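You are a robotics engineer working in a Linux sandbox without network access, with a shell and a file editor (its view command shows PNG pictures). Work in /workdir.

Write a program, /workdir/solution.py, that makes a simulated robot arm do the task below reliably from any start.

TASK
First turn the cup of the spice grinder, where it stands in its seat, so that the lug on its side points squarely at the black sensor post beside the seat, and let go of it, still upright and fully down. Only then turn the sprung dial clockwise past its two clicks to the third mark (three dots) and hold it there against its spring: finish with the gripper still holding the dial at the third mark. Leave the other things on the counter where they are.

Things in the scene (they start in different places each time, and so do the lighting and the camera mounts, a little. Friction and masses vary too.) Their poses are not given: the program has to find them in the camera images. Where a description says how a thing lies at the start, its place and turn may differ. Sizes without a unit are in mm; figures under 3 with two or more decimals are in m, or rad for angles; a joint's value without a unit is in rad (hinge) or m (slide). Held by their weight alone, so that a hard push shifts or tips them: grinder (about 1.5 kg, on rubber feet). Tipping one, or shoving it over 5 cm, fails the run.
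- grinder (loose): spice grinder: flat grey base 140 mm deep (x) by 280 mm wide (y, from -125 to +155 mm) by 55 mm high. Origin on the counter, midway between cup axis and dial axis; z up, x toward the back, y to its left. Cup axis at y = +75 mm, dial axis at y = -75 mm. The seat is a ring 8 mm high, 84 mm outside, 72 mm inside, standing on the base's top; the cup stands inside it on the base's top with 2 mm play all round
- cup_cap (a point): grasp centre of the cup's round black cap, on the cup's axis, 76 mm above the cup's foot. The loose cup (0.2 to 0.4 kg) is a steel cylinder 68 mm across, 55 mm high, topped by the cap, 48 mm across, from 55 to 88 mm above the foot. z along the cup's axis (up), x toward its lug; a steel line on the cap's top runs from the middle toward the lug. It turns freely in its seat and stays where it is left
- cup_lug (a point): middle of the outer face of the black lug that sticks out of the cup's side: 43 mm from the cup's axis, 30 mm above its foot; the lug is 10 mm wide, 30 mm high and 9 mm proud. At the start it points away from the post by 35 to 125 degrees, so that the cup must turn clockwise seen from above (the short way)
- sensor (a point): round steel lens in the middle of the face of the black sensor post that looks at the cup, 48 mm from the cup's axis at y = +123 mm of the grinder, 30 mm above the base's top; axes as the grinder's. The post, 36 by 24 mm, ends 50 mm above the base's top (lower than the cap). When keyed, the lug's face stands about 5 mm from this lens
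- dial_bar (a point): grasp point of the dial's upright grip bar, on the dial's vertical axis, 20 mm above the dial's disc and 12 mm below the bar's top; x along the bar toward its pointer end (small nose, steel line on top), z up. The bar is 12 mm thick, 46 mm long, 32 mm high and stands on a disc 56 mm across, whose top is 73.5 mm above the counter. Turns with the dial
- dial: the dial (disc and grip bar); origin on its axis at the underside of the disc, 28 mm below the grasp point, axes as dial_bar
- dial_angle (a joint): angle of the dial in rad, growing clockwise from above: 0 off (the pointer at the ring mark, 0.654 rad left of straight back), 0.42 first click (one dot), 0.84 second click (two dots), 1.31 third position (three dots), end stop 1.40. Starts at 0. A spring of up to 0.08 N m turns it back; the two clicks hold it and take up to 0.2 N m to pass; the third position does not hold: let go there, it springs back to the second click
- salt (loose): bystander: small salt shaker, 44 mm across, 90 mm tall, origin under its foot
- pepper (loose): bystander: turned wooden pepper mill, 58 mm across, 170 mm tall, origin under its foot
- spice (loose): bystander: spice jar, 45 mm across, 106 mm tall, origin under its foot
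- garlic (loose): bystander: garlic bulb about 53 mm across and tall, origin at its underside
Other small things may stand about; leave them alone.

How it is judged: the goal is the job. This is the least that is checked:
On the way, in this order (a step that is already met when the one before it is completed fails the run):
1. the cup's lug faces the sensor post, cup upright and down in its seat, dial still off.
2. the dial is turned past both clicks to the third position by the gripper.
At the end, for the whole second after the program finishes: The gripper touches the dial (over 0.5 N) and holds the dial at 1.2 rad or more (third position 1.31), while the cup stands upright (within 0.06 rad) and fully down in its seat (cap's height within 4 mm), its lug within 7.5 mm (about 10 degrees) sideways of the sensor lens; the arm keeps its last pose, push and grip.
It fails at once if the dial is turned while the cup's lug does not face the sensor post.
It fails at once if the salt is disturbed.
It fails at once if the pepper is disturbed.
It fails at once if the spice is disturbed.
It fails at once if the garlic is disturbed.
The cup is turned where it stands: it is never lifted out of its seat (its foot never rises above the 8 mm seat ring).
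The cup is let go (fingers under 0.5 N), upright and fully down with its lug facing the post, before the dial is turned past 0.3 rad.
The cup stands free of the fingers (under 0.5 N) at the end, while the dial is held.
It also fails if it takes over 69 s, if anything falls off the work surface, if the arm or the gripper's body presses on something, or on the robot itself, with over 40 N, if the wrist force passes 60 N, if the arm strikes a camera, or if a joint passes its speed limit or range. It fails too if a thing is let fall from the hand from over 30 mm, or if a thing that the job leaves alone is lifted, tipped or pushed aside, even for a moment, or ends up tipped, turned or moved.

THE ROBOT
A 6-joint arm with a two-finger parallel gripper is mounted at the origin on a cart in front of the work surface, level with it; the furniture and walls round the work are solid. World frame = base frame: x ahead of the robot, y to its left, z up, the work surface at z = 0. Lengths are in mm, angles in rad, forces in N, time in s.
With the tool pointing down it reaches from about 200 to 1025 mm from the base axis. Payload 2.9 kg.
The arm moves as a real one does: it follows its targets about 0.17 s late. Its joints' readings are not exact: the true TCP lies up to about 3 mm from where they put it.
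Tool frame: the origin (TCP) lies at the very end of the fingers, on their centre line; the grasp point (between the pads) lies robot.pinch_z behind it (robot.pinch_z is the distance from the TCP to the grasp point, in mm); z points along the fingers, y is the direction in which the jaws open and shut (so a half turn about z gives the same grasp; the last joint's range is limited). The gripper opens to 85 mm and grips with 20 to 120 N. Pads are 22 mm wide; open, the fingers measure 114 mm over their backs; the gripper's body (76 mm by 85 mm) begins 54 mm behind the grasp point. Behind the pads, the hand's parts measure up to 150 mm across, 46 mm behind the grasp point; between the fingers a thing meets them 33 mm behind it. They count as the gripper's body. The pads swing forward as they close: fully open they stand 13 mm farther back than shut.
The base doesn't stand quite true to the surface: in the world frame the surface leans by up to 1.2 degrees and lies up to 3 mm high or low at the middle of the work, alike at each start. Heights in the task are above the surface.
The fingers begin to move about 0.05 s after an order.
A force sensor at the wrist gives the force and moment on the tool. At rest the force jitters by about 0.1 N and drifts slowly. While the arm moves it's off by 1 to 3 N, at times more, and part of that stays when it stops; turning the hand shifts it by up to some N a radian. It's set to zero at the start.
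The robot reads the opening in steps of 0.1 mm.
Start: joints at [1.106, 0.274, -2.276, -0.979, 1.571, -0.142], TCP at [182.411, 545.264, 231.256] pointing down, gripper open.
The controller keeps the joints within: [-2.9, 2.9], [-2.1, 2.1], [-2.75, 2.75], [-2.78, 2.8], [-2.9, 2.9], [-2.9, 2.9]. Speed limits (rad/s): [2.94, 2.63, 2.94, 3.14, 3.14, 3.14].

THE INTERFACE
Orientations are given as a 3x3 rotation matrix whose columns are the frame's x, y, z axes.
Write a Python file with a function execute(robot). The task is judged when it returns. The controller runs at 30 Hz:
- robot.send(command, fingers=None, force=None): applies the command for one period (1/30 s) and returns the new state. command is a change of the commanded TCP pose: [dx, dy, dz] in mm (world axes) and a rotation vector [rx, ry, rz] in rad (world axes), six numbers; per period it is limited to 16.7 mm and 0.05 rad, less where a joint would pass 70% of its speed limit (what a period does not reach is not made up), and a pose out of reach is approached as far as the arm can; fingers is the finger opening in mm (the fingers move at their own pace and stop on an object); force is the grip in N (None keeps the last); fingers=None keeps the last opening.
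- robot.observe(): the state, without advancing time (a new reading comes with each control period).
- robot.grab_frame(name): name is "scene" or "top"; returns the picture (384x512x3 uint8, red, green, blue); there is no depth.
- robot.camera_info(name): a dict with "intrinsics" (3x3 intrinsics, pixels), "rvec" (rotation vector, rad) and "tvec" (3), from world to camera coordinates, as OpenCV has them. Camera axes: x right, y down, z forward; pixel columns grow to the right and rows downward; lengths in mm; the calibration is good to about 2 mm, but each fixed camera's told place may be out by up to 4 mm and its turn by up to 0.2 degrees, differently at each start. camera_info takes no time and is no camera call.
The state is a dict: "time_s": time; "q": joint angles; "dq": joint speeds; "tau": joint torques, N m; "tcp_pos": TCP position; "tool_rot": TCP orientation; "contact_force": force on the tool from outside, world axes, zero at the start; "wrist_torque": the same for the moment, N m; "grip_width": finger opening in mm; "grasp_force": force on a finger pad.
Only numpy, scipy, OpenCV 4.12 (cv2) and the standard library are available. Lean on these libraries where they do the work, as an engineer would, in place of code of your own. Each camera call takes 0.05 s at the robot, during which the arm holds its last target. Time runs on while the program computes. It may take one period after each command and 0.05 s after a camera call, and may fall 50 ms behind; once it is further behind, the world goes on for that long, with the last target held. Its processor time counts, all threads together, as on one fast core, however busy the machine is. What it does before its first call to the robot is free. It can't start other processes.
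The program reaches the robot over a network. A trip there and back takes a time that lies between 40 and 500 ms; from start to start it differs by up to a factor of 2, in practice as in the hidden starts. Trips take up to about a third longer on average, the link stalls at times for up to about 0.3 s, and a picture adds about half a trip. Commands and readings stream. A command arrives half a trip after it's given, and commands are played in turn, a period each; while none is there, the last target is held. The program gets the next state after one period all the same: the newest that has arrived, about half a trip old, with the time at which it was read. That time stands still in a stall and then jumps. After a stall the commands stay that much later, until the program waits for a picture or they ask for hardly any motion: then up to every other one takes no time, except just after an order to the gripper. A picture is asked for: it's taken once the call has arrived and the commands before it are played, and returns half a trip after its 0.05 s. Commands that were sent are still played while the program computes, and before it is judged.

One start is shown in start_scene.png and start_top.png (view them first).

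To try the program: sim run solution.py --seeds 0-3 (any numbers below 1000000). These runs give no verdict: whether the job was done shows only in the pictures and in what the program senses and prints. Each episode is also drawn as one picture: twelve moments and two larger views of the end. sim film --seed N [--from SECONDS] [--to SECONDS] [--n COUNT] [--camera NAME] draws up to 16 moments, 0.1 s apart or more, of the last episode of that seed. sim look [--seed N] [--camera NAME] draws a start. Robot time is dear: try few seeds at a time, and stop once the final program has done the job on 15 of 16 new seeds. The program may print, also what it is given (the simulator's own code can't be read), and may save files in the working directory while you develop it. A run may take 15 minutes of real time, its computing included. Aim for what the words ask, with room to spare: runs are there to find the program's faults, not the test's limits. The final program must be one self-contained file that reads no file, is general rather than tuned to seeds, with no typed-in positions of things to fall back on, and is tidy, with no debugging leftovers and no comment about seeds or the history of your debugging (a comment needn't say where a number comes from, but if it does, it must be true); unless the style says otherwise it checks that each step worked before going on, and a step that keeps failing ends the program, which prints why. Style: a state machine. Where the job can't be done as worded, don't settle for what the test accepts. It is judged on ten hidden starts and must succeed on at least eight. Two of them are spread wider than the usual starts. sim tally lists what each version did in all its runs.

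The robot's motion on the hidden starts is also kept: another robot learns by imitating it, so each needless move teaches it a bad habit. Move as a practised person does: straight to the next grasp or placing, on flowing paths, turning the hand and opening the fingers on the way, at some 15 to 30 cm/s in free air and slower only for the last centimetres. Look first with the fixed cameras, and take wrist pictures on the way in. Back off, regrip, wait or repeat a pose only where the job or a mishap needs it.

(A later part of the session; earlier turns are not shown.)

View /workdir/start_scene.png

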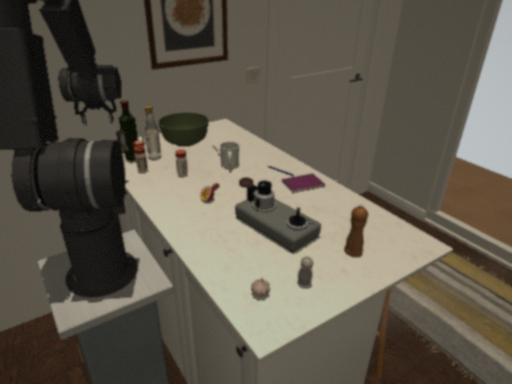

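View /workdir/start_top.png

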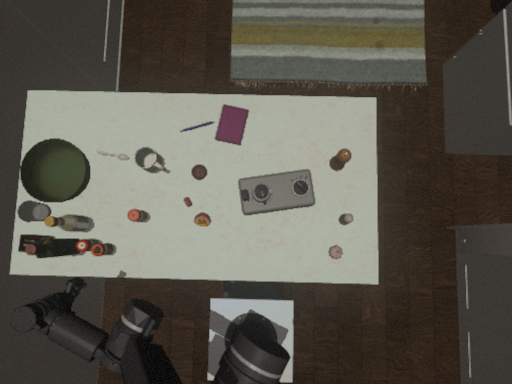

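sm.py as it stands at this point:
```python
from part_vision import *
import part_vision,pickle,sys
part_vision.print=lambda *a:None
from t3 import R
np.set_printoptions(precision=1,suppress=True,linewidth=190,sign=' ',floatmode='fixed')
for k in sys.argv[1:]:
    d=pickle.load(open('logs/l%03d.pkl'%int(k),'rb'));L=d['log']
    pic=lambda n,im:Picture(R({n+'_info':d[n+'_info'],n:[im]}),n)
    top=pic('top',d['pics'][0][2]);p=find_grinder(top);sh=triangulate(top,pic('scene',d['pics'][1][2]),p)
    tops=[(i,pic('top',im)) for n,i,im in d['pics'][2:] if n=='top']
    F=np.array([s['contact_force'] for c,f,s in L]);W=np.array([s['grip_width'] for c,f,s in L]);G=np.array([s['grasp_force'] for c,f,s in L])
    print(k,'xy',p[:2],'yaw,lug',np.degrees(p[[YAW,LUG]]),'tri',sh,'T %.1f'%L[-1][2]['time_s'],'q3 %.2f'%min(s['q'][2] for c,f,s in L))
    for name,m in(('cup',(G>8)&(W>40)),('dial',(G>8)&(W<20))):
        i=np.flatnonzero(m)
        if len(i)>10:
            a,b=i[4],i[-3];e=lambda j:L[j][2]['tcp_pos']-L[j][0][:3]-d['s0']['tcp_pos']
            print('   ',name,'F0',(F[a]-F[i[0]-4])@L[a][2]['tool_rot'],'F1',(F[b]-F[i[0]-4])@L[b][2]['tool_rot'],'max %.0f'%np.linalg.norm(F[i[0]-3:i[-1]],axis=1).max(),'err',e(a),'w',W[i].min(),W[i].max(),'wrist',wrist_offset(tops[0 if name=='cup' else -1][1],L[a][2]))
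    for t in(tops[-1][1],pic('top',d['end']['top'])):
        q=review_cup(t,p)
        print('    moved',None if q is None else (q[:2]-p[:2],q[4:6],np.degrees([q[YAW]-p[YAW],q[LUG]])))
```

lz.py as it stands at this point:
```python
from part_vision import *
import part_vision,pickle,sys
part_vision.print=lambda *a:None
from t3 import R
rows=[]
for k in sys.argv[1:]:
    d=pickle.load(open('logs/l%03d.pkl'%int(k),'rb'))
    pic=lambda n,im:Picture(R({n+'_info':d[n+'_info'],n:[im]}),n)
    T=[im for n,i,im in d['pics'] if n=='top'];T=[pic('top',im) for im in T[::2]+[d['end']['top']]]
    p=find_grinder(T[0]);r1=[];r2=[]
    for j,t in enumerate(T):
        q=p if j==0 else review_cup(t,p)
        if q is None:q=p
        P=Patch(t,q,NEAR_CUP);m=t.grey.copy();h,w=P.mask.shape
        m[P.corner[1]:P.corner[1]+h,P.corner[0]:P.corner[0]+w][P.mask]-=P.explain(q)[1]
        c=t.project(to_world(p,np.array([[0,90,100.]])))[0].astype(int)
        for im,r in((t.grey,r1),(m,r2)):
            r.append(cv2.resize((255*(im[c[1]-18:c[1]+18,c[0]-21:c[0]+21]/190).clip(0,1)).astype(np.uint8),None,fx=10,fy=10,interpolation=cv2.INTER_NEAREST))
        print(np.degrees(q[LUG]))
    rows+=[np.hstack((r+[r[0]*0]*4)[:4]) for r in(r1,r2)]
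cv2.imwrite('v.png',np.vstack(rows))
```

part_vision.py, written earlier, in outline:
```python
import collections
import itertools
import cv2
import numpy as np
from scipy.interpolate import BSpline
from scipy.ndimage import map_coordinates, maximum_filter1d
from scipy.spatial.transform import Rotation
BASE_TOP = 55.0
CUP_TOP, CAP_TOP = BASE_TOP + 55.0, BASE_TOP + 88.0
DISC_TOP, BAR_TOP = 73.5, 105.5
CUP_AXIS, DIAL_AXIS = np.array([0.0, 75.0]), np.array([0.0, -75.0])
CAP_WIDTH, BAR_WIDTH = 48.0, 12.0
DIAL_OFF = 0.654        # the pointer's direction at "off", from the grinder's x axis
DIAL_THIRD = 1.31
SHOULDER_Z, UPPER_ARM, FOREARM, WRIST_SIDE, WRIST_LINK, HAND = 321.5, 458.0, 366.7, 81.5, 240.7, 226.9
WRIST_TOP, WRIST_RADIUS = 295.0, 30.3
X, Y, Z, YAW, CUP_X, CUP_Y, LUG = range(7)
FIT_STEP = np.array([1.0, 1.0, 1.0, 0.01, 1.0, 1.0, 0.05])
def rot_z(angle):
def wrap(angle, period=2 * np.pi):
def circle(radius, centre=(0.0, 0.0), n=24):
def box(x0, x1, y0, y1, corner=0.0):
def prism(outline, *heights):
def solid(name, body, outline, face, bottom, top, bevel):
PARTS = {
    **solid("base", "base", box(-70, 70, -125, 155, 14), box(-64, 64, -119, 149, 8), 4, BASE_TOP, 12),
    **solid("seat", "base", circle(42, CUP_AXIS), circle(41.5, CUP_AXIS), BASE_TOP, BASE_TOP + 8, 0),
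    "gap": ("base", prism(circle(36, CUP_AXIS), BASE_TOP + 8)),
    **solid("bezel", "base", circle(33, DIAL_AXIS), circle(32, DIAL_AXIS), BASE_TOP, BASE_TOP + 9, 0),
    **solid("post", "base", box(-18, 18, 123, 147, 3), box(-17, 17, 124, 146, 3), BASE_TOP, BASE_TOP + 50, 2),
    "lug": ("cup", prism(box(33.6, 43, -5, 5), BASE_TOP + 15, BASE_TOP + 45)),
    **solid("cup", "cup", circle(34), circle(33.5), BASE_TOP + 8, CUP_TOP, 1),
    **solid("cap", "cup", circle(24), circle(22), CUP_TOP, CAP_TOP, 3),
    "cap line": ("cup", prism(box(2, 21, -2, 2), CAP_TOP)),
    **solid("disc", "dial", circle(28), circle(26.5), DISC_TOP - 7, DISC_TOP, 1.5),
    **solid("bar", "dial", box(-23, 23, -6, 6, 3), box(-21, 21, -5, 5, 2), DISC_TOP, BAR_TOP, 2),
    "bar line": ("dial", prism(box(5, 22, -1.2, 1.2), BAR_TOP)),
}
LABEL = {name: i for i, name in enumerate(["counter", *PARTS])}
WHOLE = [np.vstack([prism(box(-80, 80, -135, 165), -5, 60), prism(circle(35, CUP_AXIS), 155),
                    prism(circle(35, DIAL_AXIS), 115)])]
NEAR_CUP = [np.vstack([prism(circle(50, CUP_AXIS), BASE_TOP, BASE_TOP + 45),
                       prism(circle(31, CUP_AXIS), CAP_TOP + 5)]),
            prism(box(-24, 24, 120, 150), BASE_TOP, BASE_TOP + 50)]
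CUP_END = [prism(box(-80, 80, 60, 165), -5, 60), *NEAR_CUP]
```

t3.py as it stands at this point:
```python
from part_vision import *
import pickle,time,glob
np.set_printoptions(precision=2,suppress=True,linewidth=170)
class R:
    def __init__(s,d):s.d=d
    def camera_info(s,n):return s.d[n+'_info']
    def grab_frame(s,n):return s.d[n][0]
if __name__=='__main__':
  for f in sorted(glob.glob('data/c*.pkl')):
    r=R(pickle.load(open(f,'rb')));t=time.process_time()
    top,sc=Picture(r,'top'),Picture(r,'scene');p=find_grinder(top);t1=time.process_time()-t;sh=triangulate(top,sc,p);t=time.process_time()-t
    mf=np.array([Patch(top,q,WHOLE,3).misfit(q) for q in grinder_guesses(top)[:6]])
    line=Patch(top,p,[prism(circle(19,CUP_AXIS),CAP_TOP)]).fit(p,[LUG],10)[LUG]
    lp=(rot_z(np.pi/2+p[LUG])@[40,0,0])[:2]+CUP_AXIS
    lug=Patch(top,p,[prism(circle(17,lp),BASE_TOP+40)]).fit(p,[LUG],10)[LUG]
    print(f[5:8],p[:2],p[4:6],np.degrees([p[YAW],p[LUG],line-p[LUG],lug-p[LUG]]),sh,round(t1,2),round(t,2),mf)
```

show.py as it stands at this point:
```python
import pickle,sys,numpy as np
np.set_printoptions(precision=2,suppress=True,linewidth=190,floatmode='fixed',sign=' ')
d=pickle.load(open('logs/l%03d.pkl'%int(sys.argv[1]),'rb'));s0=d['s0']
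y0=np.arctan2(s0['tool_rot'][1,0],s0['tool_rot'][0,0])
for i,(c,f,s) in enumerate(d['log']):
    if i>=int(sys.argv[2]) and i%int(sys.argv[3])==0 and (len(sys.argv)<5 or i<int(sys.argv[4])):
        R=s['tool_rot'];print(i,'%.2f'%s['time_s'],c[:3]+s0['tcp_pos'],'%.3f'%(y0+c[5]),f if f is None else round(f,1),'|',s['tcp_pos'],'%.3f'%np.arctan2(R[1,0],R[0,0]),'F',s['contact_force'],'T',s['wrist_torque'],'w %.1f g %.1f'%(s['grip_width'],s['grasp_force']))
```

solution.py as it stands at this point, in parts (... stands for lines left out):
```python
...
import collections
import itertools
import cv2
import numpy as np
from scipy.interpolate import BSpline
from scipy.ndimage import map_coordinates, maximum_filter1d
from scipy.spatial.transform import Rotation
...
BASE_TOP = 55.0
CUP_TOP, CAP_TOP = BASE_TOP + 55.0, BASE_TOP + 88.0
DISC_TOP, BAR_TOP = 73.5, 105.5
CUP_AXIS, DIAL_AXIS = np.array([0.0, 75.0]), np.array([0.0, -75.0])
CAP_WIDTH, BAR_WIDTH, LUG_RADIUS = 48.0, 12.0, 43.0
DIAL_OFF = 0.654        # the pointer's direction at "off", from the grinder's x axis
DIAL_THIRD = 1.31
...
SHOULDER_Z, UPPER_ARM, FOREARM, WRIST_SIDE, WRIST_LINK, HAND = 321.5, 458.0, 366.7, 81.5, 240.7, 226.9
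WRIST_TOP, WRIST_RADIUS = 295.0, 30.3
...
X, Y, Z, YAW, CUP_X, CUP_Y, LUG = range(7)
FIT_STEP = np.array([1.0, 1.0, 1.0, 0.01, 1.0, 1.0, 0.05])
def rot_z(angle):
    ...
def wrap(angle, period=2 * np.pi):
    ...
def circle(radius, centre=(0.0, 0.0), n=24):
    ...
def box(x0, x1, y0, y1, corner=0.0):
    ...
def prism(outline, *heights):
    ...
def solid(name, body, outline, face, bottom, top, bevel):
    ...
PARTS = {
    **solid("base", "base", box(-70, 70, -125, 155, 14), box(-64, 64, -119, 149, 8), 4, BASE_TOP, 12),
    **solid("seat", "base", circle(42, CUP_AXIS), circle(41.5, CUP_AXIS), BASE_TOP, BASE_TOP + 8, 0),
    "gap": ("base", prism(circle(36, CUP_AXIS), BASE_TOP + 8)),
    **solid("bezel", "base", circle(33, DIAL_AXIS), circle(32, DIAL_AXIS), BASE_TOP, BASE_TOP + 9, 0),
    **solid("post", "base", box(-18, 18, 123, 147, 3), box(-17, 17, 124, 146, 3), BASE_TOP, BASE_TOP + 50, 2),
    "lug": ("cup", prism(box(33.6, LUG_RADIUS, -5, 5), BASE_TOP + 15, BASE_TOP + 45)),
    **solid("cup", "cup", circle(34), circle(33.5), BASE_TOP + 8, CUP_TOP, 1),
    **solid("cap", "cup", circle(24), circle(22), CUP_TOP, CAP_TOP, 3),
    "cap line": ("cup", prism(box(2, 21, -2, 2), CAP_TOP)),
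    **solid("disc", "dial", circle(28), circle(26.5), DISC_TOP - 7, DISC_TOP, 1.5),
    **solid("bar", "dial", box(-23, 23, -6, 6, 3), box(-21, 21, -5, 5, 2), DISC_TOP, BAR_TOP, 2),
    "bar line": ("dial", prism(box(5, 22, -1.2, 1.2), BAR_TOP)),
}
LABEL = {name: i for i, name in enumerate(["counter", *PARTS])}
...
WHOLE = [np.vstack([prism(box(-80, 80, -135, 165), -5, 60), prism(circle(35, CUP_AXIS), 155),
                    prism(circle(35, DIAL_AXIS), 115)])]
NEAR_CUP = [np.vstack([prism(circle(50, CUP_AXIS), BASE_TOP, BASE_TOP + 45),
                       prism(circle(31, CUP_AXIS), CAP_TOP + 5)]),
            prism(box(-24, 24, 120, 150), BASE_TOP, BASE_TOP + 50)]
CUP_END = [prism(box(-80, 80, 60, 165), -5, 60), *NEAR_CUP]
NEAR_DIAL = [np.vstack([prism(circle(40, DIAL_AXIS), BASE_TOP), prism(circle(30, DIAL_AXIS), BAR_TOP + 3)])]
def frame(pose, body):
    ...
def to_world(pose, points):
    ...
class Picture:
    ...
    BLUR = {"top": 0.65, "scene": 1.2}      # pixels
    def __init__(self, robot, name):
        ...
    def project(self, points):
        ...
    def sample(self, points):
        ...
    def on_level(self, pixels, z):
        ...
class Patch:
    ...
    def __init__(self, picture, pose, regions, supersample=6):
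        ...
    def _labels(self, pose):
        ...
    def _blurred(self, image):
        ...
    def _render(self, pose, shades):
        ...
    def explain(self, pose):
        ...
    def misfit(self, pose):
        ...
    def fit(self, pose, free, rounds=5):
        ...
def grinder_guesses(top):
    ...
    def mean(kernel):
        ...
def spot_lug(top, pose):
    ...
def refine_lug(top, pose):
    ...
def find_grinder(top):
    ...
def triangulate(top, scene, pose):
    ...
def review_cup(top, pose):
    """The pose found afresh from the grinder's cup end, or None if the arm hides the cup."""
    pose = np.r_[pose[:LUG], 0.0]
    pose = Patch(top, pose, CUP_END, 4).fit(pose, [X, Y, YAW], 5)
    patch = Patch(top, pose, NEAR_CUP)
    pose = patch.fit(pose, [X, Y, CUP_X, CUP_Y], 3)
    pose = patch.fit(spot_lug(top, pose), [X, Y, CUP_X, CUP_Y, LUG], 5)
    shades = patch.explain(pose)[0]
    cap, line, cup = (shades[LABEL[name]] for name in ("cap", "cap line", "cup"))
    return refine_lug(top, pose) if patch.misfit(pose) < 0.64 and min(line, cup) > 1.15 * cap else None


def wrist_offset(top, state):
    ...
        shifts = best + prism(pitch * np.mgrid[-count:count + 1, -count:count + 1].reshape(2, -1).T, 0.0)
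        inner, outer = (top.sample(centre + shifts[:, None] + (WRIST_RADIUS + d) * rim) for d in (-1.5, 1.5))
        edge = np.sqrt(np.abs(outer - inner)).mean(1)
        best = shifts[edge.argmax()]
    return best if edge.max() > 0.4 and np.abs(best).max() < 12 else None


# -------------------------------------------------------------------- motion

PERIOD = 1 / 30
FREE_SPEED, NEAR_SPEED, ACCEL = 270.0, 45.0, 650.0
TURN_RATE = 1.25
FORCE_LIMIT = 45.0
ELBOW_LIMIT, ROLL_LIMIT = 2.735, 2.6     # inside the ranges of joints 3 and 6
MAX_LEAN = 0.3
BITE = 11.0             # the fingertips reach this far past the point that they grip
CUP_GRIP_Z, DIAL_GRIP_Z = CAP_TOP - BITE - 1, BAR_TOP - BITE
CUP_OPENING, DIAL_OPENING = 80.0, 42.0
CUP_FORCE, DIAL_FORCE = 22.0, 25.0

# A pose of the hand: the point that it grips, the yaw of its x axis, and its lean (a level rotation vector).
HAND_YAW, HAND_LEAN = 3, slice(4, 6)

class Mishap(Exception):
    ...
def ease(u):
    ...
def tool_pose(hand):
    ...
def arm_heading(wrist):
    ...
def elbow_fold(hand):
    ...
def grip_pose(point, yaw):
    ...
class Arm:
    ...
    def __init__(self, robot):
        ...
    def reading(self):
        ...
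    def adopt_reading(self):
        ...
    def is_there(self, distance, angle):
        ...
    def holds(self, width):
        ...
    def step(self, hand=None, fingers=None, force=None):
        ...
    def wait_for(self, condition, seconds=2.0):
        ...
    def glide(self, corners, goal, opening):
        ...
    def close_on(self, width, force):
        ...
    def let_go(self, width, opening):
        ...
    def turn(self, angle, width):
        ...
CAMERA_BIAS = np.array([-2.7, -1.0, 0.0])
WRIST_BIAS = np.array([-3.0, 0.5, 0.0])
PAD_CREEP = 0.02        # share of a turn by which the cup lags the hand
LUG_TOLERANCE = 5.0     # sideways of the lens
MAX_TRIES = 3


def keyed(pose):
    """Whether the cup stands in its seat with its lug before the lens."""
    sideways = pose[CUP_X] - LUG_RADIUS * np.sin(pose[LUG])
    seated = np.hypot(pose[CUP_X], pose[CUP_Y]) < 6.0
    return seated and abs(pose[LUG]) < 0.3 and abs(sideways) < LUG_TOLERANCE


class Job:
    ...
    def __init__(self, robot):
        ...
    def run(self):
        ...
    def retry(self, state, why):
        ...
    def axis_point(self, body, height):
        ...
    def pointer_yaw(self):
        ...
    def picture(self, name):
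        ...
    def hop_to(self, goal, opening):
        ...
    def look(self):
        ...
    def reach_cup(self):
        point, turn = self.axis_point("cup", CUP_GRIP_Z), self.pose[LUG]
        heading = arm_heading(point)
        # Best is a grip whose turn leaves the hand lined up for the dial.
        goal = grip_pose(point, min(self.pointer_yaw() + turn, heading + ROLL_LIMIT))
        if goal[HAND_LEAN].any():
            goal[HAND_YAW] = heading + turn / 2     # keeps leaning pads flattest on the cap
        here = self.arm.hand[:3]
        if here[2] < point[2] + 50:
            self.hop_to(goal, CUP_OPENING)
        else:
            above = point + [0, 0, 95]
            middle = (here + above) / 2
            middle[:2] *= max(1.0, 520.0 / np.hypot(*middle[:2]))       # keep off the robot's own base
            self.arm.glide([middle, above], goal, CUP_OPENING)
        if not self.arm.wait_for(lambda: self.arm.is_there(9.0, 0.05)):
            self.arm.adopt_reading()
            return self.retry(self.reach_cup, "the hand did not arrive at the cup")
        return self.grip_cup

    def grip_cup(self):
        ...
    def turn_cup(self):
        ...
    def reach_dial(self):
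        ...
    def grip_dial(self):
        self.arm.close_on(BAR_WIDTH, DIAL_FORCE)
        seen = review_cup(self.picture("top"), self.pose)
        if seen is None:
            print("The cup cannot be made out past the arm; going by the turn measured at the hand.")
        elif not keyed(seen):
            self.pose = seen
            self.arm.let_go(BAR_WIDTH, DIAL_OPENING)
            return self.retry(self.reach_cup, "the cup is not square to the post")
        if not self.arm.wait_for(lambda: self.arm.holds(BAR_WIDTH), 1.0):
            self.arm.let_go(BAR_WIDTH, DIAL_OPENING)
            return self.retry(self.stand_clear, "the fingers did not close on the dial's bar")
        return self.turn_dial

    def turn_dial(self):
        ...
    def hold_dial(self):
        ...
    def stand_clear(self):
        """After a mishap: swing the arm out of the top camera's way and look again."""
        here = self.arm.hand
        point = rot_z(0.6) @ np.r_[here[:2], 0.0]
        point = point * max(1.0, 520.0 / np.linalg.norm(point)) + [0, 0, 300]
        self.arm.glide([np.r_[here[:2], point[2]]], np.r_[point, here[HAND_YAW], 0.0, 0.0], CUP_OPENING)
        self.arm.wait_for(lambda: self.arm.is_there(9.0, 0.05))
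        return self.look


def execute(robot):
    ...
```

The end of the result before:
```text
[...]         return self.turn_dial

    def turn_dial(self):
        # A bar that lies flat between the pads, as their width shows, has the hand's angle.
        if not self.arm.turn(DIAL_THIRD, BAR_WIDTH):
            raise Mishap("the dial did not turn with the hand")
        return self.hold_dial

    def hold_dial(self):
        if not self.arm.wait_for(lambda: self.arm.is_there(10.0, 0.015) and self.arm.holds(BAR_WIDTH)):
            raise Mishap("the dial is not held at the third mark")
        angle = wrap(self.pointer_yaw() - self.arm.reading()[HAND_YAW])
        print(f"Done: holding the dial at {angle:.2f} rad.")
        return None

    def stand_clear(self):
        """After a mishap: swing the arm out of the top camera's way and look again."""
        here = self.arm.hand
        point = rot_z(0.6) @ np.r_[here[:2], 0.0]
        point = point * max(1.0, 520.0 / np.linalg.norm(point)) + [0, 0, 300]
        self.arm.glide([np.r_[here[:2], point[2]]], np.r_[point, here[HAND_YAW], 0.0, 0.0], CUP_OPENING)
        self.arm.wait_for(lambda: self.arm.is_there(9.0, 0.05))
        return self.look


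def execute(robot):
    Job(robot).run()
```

```bash
cd /workdir; python3 - <<'E'
s=open('solution.py').read()
def rep(a,b):
    global s
    assert a in s,a
    s=s.replace(a,b)
rep('''def keyed(pose):''','''def lug_error(pose):
    """How far the lug stands sideways of the lens."""
    return abs(pose[CUP_X] - LUG_RADIUS * np.sin(pose[LUG]))


def keyed(pose):''')
rep('''    sideways = pose[CUP_X] - LUG_RADIUS * np.sin(pose[LUG])
''','')
rep('abs(sideways) <','lug_error(pose) <')
rep('''        elif not keyed(seen):
''','''        elif keyed(seen):
            print(f"The cup is keyed: its lug is seen {lug_error(seen):.1f} mm sideways of the lens.")
        else:
''')
rep('''        here = self.arm.hand
        point = rot_z(0.6) @ np.r_[here[:2], 0.0]
        point = point * max(1.0, 520.0 / np.linalg.norm(point)) + [0, 0, 300]
''','''        here, cup = self.arm.hand, self.axis_point("cup", 0.0)
        point = rot_z(np.arctan2(cup[1], cup[0]) + 0.6) @ [SWING_RADIUS, 0.0, 300.0]
''')
rep('''max(1.0, 520.0 / np.hypot(*middle[:2]))       # keep off the robot's own base''','''max(1.0, SWING_RADIUS / np.hypot(*middle[:2]))''')
rep('MAX_LEAN = 0.3\n','MAX_LEAN = 0.3\nSWING_RADIUS = 520.0    # from the base axis; the elbow is well inside its range there\n')
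rep('''    """The pose found afresh from the grinder's cup end, or None if the arm hides the cup."""''','''    """The pose found afresh from the grinder's cup end, or None if the arm or its shadow hides the cup."""''')
open('solution.py','w').write(s)
E
sim run solution.py --seeds 100-107 | grep -v 'printed\|drawn'; ls pics | tail -8
```

```text
seed 100: ran (13.57 s, 0.45 s of it while the program computed)
  peaks (forces smoothed over 0.04 s; joint_speed as a share of its limit): {'wrist_N': 19.17, 'joint_speed': 0.41}
    The cup is keyed: its lug is seen 1.3 mm sideways of the lens.
    Done: holding the dial at 1.30 rad.
seed 101: ran (12.82 s, 0.28 s of it while the program computed)
  peaks (forces smoothed over 0.04 s; joint_speed as a share of its limit): {'wrist_N': 12.95, 'joint_speed': 0.39}
    The cup is keyed: its lug is seen 0.1 mm sideways of the lens.
    Done: holding the dial at 1.30 rad.
seed 102: ran (18.09 s, 0.44 s of it while the program computed)
  peaks (forces smoothed over 0.04 s; joint_speed as a share of its limit): {'wrist_N': 14.63, 'joint_speed': 0.39}
    Trying again: the cup is not square to the post.
    The cup is keyed: its lug is seen 3.7 mm sideways of the lens.
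    Done: holding the dial at 1.30 rad.
seed 103: ran (12.88 s, 0.45 s of it while the program computed)
  peaks (forces smoothed over 0.04 s; joint_speed as a share of its limit): {'wrist_N': 21.72, 'joint_speed': 0.52}
    The cup is keyed: its lug is seen 0.6 mm sideways of the lens.
    Done: holding the dial at 1.30 rad.
seed 104: ran (18.89 s, 0.36 s of it while the program computed)
  peaks (forces smoothed over 0.04 s; joint_speed as a share of its limit): {'wrist_N': 16.25, 'joint_speed': 0.38}
    Trying again: the cup is not square to the post.
    The cup is keyed: its lug is seen 1.2 mm sideways of the lens.
    Done: holding the dial at 1.30 rad.
seed 105: ran (12.97 s, 0.4 s of it while the program computed)
  peaks (forces smoothed over 0.04 s; joint_speed as a share of its limit): {'wrist_N': 18.96, 'joint_speed': 0.42}
    The cup is keyed: its lug is seen 1.5 mm sideways of the lens.
    Done: holding the dial at 1.30 rad.
seed 106: ran (12.86 s, 0.48 s of it while the program computed)
  peaks (forces smoothed over 0.04 s; joint_speed as a share of its limit): {'wrist_N': 21.09, 'joint_speed': 0.38}
    The cup is keyed: its lug is seen 1.0 mm sideways of the lens.
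    Done: holding the dial at 1.30 rad.
seed 107: ran (19.53 s, 0.35 s of it while the program computed)
  peaks (forces smoothed over 0.04 s; joint_speed as a share of its limit): {'wrist_N': 34.44, 'joint_speed': 0.46}
    Trying again: the cup is not square to the post.
    The cup is keyed: its lug is seen 0.8 mm sideways of the lens.
    Done: holding the dial at 1.30 rad.
8 run
film_51_103.png
film_51_104.png
film_51_105.png
film_51_106.png
film_51_107.png
look_1.png
look_2.png
part_0_2.png
```

```bash
cd /workdir; python3 - <<'E'
s=open('solution.py').read()
open('part_vision.py','w').write(s[:s.index('# -------------------------------------------------------------------- motion')])
s=s.replace("        if seen is None:\n","        print('seen',self.pose.round(2),seen)\n        if seen is None:\n")
open('dev.py','w').write(s+open('logwrap.py').read())
E
for s in 102 104 107; do sim run dev.py --seeds $s | grep -v 'printed\|drawn'; done; python3 sm.py 23 24 25; python3 lz.py 23 24 25
```

View /workdir/v.png

```text
seed 102: ran (12.41 s, 0.27 s of it while the program computed)
  peaks (forces smoothed over 0.04 s; joint_speed as a share of its limit): {'wrist_N': 19.62, 'joint_speed': 0.39}
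    seen [519.23  16.24   0.    -0.14  -1.01  -1.61   0.  ] [518.76978993  18.3469848    0.          -0.13094794  -2.66023526  -2.22830759  -0.05488492]
    The cup is keyed: its lug is seen 0.3 mm sideways of the lens.
    Done: holding the dial at 1.30 rad.
    log 23
1 run
seed 104: ran (19.04 s, 0.29 s of it while the program computed)
  peaks (forces smoothed over 0.04 s; joint_speed as a share of its limit): {'wrist_N': 16.53, 'joint_speed': 0.38}
    seen [557.01 -13.82   0.    -0.26  -0.55   1.47   0.  ] [556.78445705 -14.18013534   0.          -0.25698331  -0.21379345   1.84739541  -0.14168635]
    Trying again: the cup is not square to the post.
    seen [556.78 -14.18   0.    -0.26  -0.21   1.85   0.  ] [556.08171709 -13.97910839   0.          -0.25977982   0.01650295   3.3747904    0.01588527]
    The cup is keyed: its lug is seen 0.7 mm sideways of the lens.
    Done: holding the dial at 1.30 rad.
    log 24
1 run
seed 107: ran (13.72 s, 0.25 s of it while the program computed)
  peaks (forces smoothed over 0.04 s; joint_speed as a share of its limit): {'wrist_N': 18.24, 'joint_speed': 0.46}
    seen [587.56 -96.13   0.     0.16  -0.53  -0.04   0.  ] [588.44537238 -96.63828321   0.           0.16925586  -0.12640046   0.10211131  -0.11918892]
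    The cup is keyed: its lug is seen 5.0 mm sideways of the lens.
    Done: holding the dial at 1.30 rad.
    log 25
1 run
23 xy [ 519.2   16.2] yaw,lug [-7.9 79.5] tri [-1.6  0.4 -0.9] T 10.8 q3 -2.55
    cup F0 [  0.7  -2.7 -10.9] F1 [ 2.2  0.3 -9.7] max 12 err [ 1.0 -0.6  1.5] w 47.19 47.31999999999999 wrist [ 6.0  2.5  0.0]
    dial F0 [-0.1  3.1 -9.7] F1 [ -5.3 -12.3  -8.1] max 21 err [ 0.8  0.0  1.6] w 11.44 11.44 wrist None
    moved (array([-0.5,  2.1]), array([-2.7, -2.2]), array([ 0.4, -3.1]))
    moved None
24 xy [557.0 -13.8] yaw,lug [-14.7  73.7] tri [ 1.1 -1.4 -1.0] T 17.4 q3 -2.45
    cup F0 [-0.4  4.4 -7.6] F1 [-0.5  8.7 -8.9] max 17 err [ 1.7 -0.5  2.1] w 47.19 47.709999999999994 wrist [-4.8  1.0  0.0]
    dial F0 [-1.8 -2.8 -8.9] F1 [-3.3 -2.0 -5.4] max 17 err [ 0.6  0.2  1.1] w 11.44 11.44 wrist [-3.5  0.5  0.0]
    moved (array([-1.0, -0.1]), array([ 0.1,  3.4]), array([-0.2,  1.2]))
    moved (array([-1.0, -0.0]), array([ 0.1,  3.3]), array([-0.1,  1.4]))
25 xy [587.6 -96.1] yaw,lug [   9.4  127.6] tri [-0.3 -0.1 -0.4] T 12.2 q3 -2.48
    cup F0 [ 2.6  1.6 -9.3] F1 [ 0.2 -7.1 -4.3] max 12 err [ 0.9 -0.4  1.6] w 47.19 47.709999999999994 wrist [ 0.5 -1.2  0.0]
    dial F0 [-1.2 -1.4 -9.4] F1 [-0.5  4.3 -3.0] max 10 err [ 0.7  0.1  1.2] w 11.44 11.44 wrist [-0.2  0.0  0.0]
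    moved (array([ 0.9, -0.5]), array([-0.1,  0.1]), array([ 0.3, -6.8]))
    moved (array([ 1.0, -0.7]), array([-0.1,  0.1]), array([ 0.4, -7.3]))
79.50288688084574
-3.1446741428340146
79.50288688084574
73.72771176828047
-8.118029750730726
1.2117570028831253
1.4329853352503972
127.55600950024781
-6.829021995170785
-7.255285948915011
```

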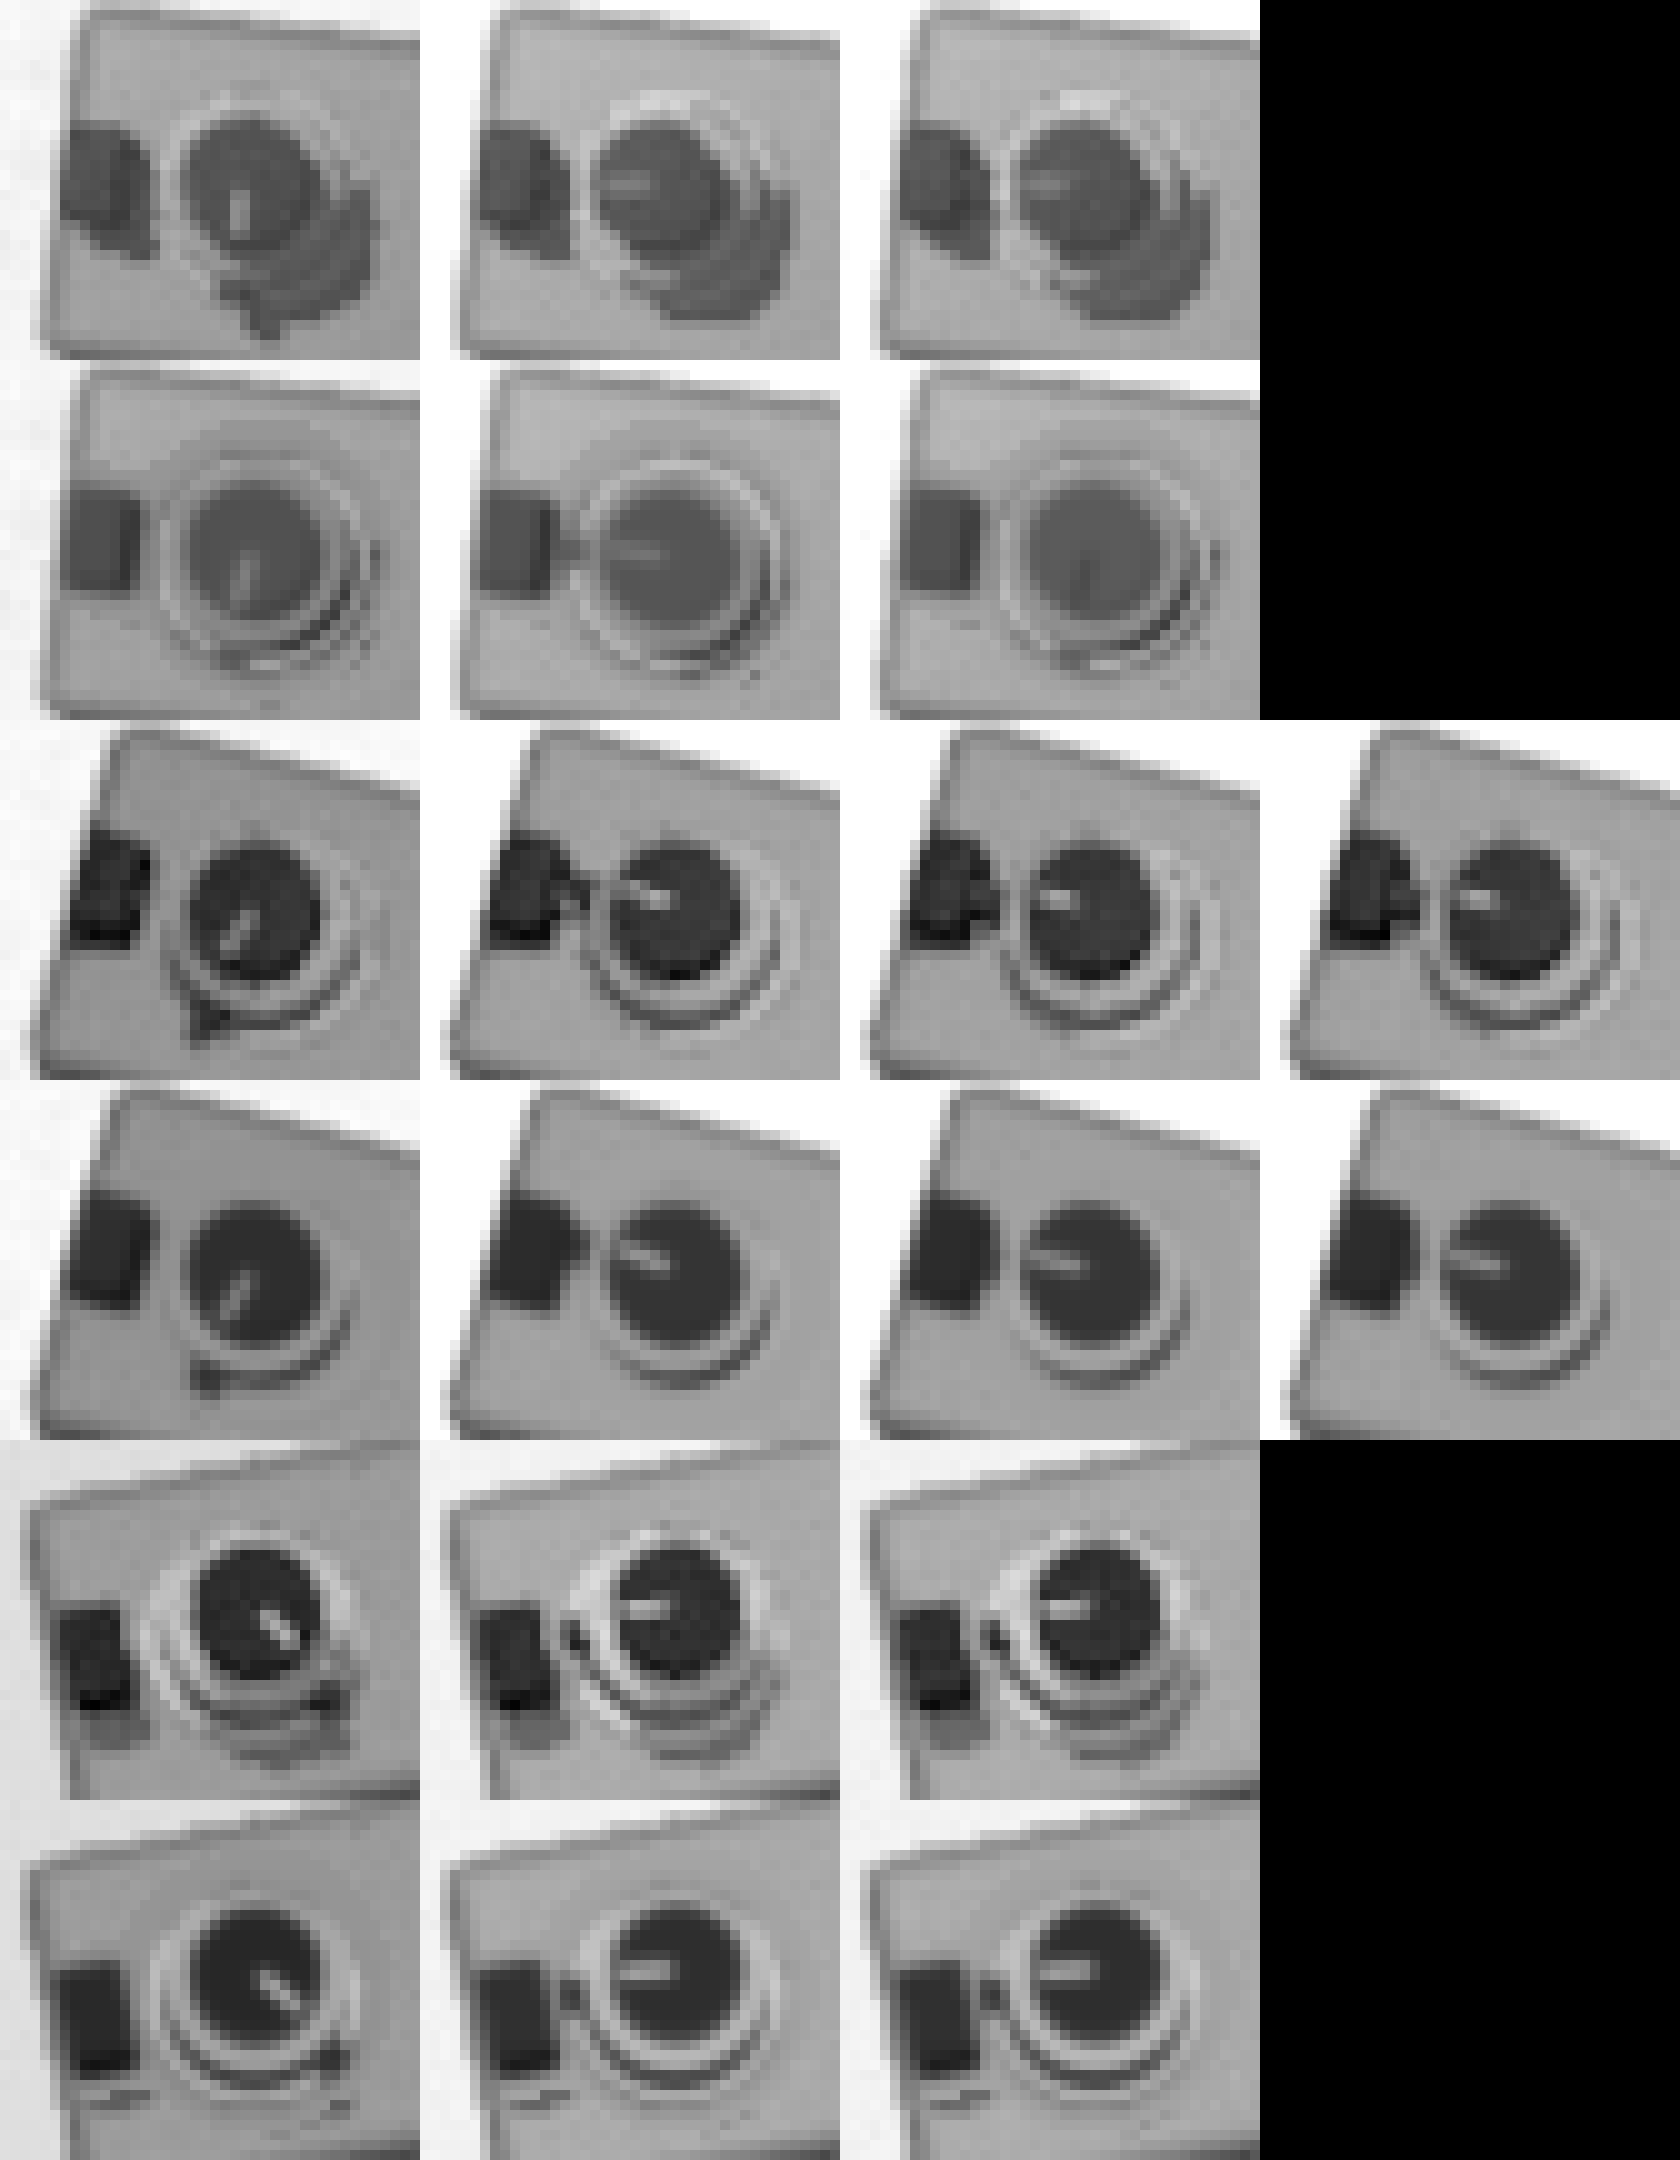

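```bash
cd /workdir; cat > ev0.py <<'E'
from part_vision import *
import part_vision,pickle
from t3 import R
part_vision.refine_lug=lambda t,p:p
def rv(top,pose):
    pose = np.r_[pose[:LUG], 0.0]
    pose = Patch(top, pose, CUP_END, 4).fit(pose, [X, Y, YAW], 5)
    patch = Patch(top, pose, NEAR_CUP)
    pose = patch.fit(pose, [X, Y, CUP_X, CUP_Y], 3)
    pose[LUG]=0
    return patch.fit(pose, [X, Y, CUP_X, CUP_Y, LUG], 7)
out=[]
import glob
for k in [0,1,4,5,6,7,8]+list(range(9,19))+list(range(20,len(glob.glob('logs/*')))):
    d=pickle.load(open('logs/l%03d.pkl'%int(k),'rb'));L=d['log']
    pic=lambda n,im:Picture(R({n+'_info':d[n+'_info'],n:[im]}),n)
    t=pic('top',d['pics'][0][2]);p=find_grinder(t)
    y=lambda j:np.arctan2(*L[j][2]['tool_rot'][1::-1,0])
    turn=np.cumsum([y(j-1)-y(j) if s['grasp_force']>8 and s['grip_width']>40 else 0 for j,(c,f,s) in enumerate(L)])
    T=[(turn[min(j,len(L))-1],im) for n,j,im in d['pics'][2:] if n=='top' and L[j-1][0][2]+d['s0']['tcp_pos'][2]<100]
    if 'top' in d['end'] and k not in(0,1):T.append((turn[-1],d['end']['top']))
    out.append((k,t,p,[(a,pic('top',im),rv(pic('top',im),p)) for a,im in T],pic('scene',d['pics'][1][2])))
pickle.dump(out,open('ev.pkl','wb'))
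E
python3 ev0.py; cat > ev.py <<'E'
from part_vision import *
import part_vision as pv,pickle,sys
from multiprocessing import Pool
np.set_printoptions(precision=1,suppress=True,linewidth=230,floatmode='fixed',sign=' ')
D=pickle.load(open('ev.pkl','rb'))
N=len(LABEL)
for n in('base','seat','gap','cup'):LABEL[n+' sh']=len(LABEL)
lut=np.arange(256,dtype=np.uint8)
for n in('base','seat','gap'):lut[LABEL[n]]=LABEL[n+' sh']
lut[LABEL['seat side']]=LABEL['base sh']
lut2=np.arange(256,dtype=np.uint8);lut2[LABEL['cup']]=LABEL['cup sh']
class SP(Patch):
    sun=None
    def _labels(s,pose):
        L=super()._labels(pose)
        if s.sun is None:return L
        for z,names,t in((BASE_TOP+4,('post side','lug','cup side','cap side'),lut),(CUP_TOP,('cap side',),lut2)):
            m=np.zeros_like(L)
            for n in names:
                b,pts=PARTS[n];r,o=frame(pose,b);w=pts@r.T+o;w=w+np.outer((w[:,2]-z).clip(0),np.r_[s.sun,-1])
                px=(s.picture.project(w)-s.corner+.5)*s.sub-.5;cv2.fillConvexPoly(m,cv2.convexHull(np.round(px*16).astype(np.int32)),1,8,4)
            cv2.copyTo(cv2.LUT(L,t),m,L)
        return L
BIG=[prism(box(-62,62,5,148),BASE_TOP)]+NEAR_CUP
def sun(t,p):
    P=SP(t,p,BIG,3)
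    def c(s):
        P.sun=np.array(s);sh,r=P.explain(p);return np.abs(r).mean()*(1+.3*(sh[LABEL['base sh']]>sh[LABEL['base']]))
    b=min(itertools.product(np.arange(-1.2,1.3,.3),repeat=2),key=c)
    for st in(.15,.07,.035):b=min([np.add(b,d) for d in itertools.product((-st,0,st),repeat=2)],key=c)
    return b
def loc(t,p,r=16,line=True,s=None):
    to=rot_z(np.pi/2+p[LUG])[:2,0]
    R=[prism(circle(r,CUP_AXIS+40*to),BASE_TOP+40),prism(circle(11,CUP_AXIS+9*to),CAP_TOP)]
    P=SP(t,p,R if line==True else R[1:] if line==2 else R[:1],12);P.sun=s;q=P.fit(p,[LUG],8);return q[LUG]+q[YAW]
def var(t,p,s):
    P=SP(t,p,NEAR_CUP);P.sun=s;q=P.fit(p,[X,Y,CUP_X,CUP_Y,LUG],6)
    return np.degrees([p[LUG]+p[YAW],loc(t,p),loc(t,p,12),loc(t,p,22),loc(t,p,line=False),loc(t,p,line=2),q[LUG]+q[YAW],loc(t,q,s=s),loc(t,q,22,s=s),loc(t,q,line=False,s=s),loc(t,q,line=2,s=s),loc(t,q)])
def one(e):
    k,t,p,T,sc=e;s=sun(t,p);v=var(t,p,s);W=np.array([var(u,q,s)+np.degrees(a) for a,u,q in T])
    return k,s,v,W
if __name__=='__main__':
    Rs=Pool(4).map(one,D)
    print('joint loc16 loc12 loc22 lug line | Sjoint Sloc Sloc22 Slug Sline Sc+loc')
    for k,s,v,W in Rs:print('%2d'%k,s,W[0]-v,v-v[1])
    E=np.vstack([W-v for k,s,v,W in Rs]);print(E.mean(0),E.std(0))
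    pickle.dump(Rs,open('rs.pkl','wb'))
    print('initial vs mean review',np.std([np.median(W[:,[1,7,8]])-v for k,s,v,W in Rs],0))
    print('review vs mean initial',np.std(np.vstack([W-np.median(v[[1,7,8]]) for k,s,v,W in Rs]),0))
E
OMP_NUM_THREADS=1 python3 ev.py
```

```text
joint loc16 loc12 loc22 lug line | Sjoint Sloc Sloc22 Slug Sline Sc+loc
 0 [ 0.9 -1.5] [ 3.1  3.6  3.8  3.7  3.2  8.4  5.7  4.9  4.9  3.8  8.6  5.1] [ 0.3  0.0  0.1 -0.0  1.2 -5.4 -0.1 -0.0 -0.0  1.3 -4.8 -0.1]
 1 [-0.3 -0.0] [  1.4   1.1   1.1   1.2   6.1 -12.5   1.7   1.8   1.9   6.2  -7.5   3.1] [-0.3  0.0 -0.0 -0.0 -2.7  4.8 -0.9 -1.0 -0.9 -3.0  3.4 -0.5]
 4 [ 1.4 -1.1] [ 0.1  0.4  0.4  0.4 -0.1  1.4  0.5  0.8  1.0  0.3  1.8  0.6] [ 0.2  0.0  0.1 -0.0  0.4 -0.8  0.1 -0.0 -0.1  0.3 -1.0 -0.0]
 5 [ 1.4  1.1] [ 0.3 -1.0 -0.8 -0.8 -0.0 -4.0 -1.4 -1.4 -1.4 -1.1 -2.9 -0.9] [-0.6  0.0 -0.0  0.0 -0.4  1.9  0.6  0.5  0.5  0.5  0.9  0.0]
 6 [ 1.4 -1.4] [-1.3 -0.6 -0.7 -0.6 -0.9  0.0 -0.6 -0.5 -0.5 -0.6  0.2 -0.6] [ 0.6  0.0 -0.0  0.0  0.4 -1.4  0.0 -0.0 -0.0  0.2 -1.7 -0.0]
 7 [-0.0 -0.5] [ 3.0  3.0  2.8  3.5  2.7  6.6 -1.5 -0.5 -0.4 -0.7  0.2 -0.1] [-0.8  0.0  0.0 -0.1  1.3 -3.6  3.1  3.4  3.4  3.6  3.1  3.2]
 8 [-0.0 -0.5] [-0.1  2.0  2.0  2.7  2.2  6.9  0.1  0.1  0.0 -0.7  1.4  0.8] [-0.8  0.0  0.0 -0.1  1.3 -3.6  3.1  3.4  3.4  3.6  3.1  3.2]
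 9 [-0.2  0.0] [-2.0 -2.6 -3.0 -2.1 -4.3 -4.4 -2.1 -3.3 -3.1 -2.7 -3.4 -2.3] [-0.1  0.0  0.1 -0.1  2.3 -4.0 -0.6 -0.8 -0.6  0.1 -2.9  0.1]
10 [ 1.5  0.1] [-3.8 -3.1 -3.1 -3.1 -3.2 -3.2 -3.8 -3.9 -3.7 -3.9 -3.9 -3.6] [ 0.1  0.0  0.1 -0.0  0.4 -1.0  0.3  0.2  0.2  0.6 -0.6  0.2]
11 [ 1.4 -0.9] [-3.3 -2.7 -2.4 -2.6 -3.3  2.5 -3.3 -2.9 -3.0 -3.5  1.4 -2.9] [ 0.3  0.0 -0.0 -0.2  0.6 -4.3  0.2  0.1  0.0  0.7 -3.9  0.1]
12 [-0.3 -0.0] [ -0.7  -0.9  -0.8  -0.8   4.5 -13.0   0.8   1.2   1.2   4.7  -6.1   2.1] [-0.3  0.0 -0.0 -0.0 -2.7  4.8 -0.9 -1.0 -0.9 -3.0  3.4 -0.5]
13 [ 0.8  0.8] [ 0.5  1.5  1.3  1.6  2.3 -1.7  2.6  2.4  2.5  3.1 -0.3  2.6] [ 0.1  0.0  0.0  0.0 -0.3  1.5 -0.2 -0.5 -0.5 -0.7  0.4 -0.5]
14 [-0.7 -0.7] [ 2.7  2.4  2.4  2.7  1.9 -0.5  0.2 -0.3 -0.3  0.1 -2.6  0.2] [-0.2  0.0  0.1 -0.2  1.3 -1.2  1.7  1.9  1.8  2.4  1.0  1.7]
15 [ 1.3  0.7] [-2.2 -3.0 -3.0 -3.0 -3.3 -2.1 -3.3 -3.2 -3.2 -3.3 -2.7 -3.3] [-0.0  0.0  0.0  0.0 -0.2  0.9 -0.1 -0.1 -0.1 -0.2  0.7 -0.1]
16 [-1.4 -0.1] [  2.2   2.3   2.4   2.2   5.4 -11.1   3.4   3.6   3.6   6.3  -7.0   3.5] [ 0.2  0.0 -0.1  0.0 -1.4  4.7 -0.9 -1.1 -1.1 -2.1  2.1 -1.1]
17 [ 0.2  1.1] [ 2.8  3.3  3.2  3.2  3.6  1.0  1.5  1.7  1.5  2.4 -1.1  1.9] [ 0.2  0.0  0.1  0.0  0.2 -0.0  1.3  1.4  1.6  1.4  2.0  1.2]
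18 [ 0.2  0.2] [ 3.0  1.6  1.9  1.6  1.2 -3.4  0.2 -0.7 -0.5 -0.6 -0.9  2.0] [-0.2  0.0 -0.2  0.5 -0.8  6.3  1.4  1.0  1.2  1.0  1.0 -2.3]
20 [ 1.4 -0.9] [-1.1 -0.7 -0.8 -0.6 -1.0  2.6 -1.2 -1.2 -2.0 -1.1  2.0 -1.0] [ 0.3  0.0 -0.0 -0.2  0.6 -4.3  0.2  0.1  0.0  0.7 -3.9  0.1]
21 [-1.4 -0.1] [ 3.5  3.6  4.0  3.5  7.5 -7.0  4.0  4.8  4.5  8.5 -4.1  4.9] [ 0.2  0.0 -0.1  0.0 -1.4  4.7 -0.9 -1.1 -1.1 -2.1  2.1 -1.1]
22 [ 1.3  0.7] [-0.5 -0.3 -0.3 -0.3 -0.4  1.1 -0.0  0.2  0.1  0.1  0.9  0.1] [-0.0  0.0  0.0  0.0 -0.2  0.9 -0.1 -0.1 -0.1 -0.2  0.7 -0.1]
23 [-0.2 -0.2] [-1.8 -3.0 -3.3 -1.3 -3.9 -1.0 -6.8 -3.9 -5.0 -2.2  0.9 -0.8] [ 1.8  0.0  1.3  1.0  3.9 -9.6  6.5  6.2  7.2  7.5 -1.6  3.8]
24 [-0.0  0.8] [ -7.2  -7.1  -7.2  -6.8  -6.1 -10.6  -4.3  -4.5  -4.7  -5.0  -6.1  -4.5] [ 0.2  0.0 -0.0  0.0  0.4 -2.2 -0.5 -0.4 -0.2  1.0 -2.3 -0.4]
25 [-0.3 -0.1] [ -4.5  -4.7  -4.5  -4.7  -1.7 -11.1  -1.7  -0.9  -0.8   0.5  -3.9  -0.8] [ 0.3  0.0 -0.2  0.2 -2.2  2.0 -2.8 -3.5 -3.5 -4.4 -2.0 -2.9]
[-0.0  0.1  0.1  0.2  0.5 -2.1 -0.4 -0.3 -0.4  0.3 -1.5  0.4] [ 2.7  3.1  3.2  3.0  3.4  6.1  2.5  2.5  2.5  3.3  3.3  2.7]
initial vs mean review [ 2.5  2.5  2.4  2.5  2.8  4.5  2.4  2.4  2.5  3.0  2.6  2.4]
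review vs mean initial [ 2.7  2.9  3.0  2.7  3.2  4.6  2.5  2.5  2.4  2.7  2.6  2.7]
```

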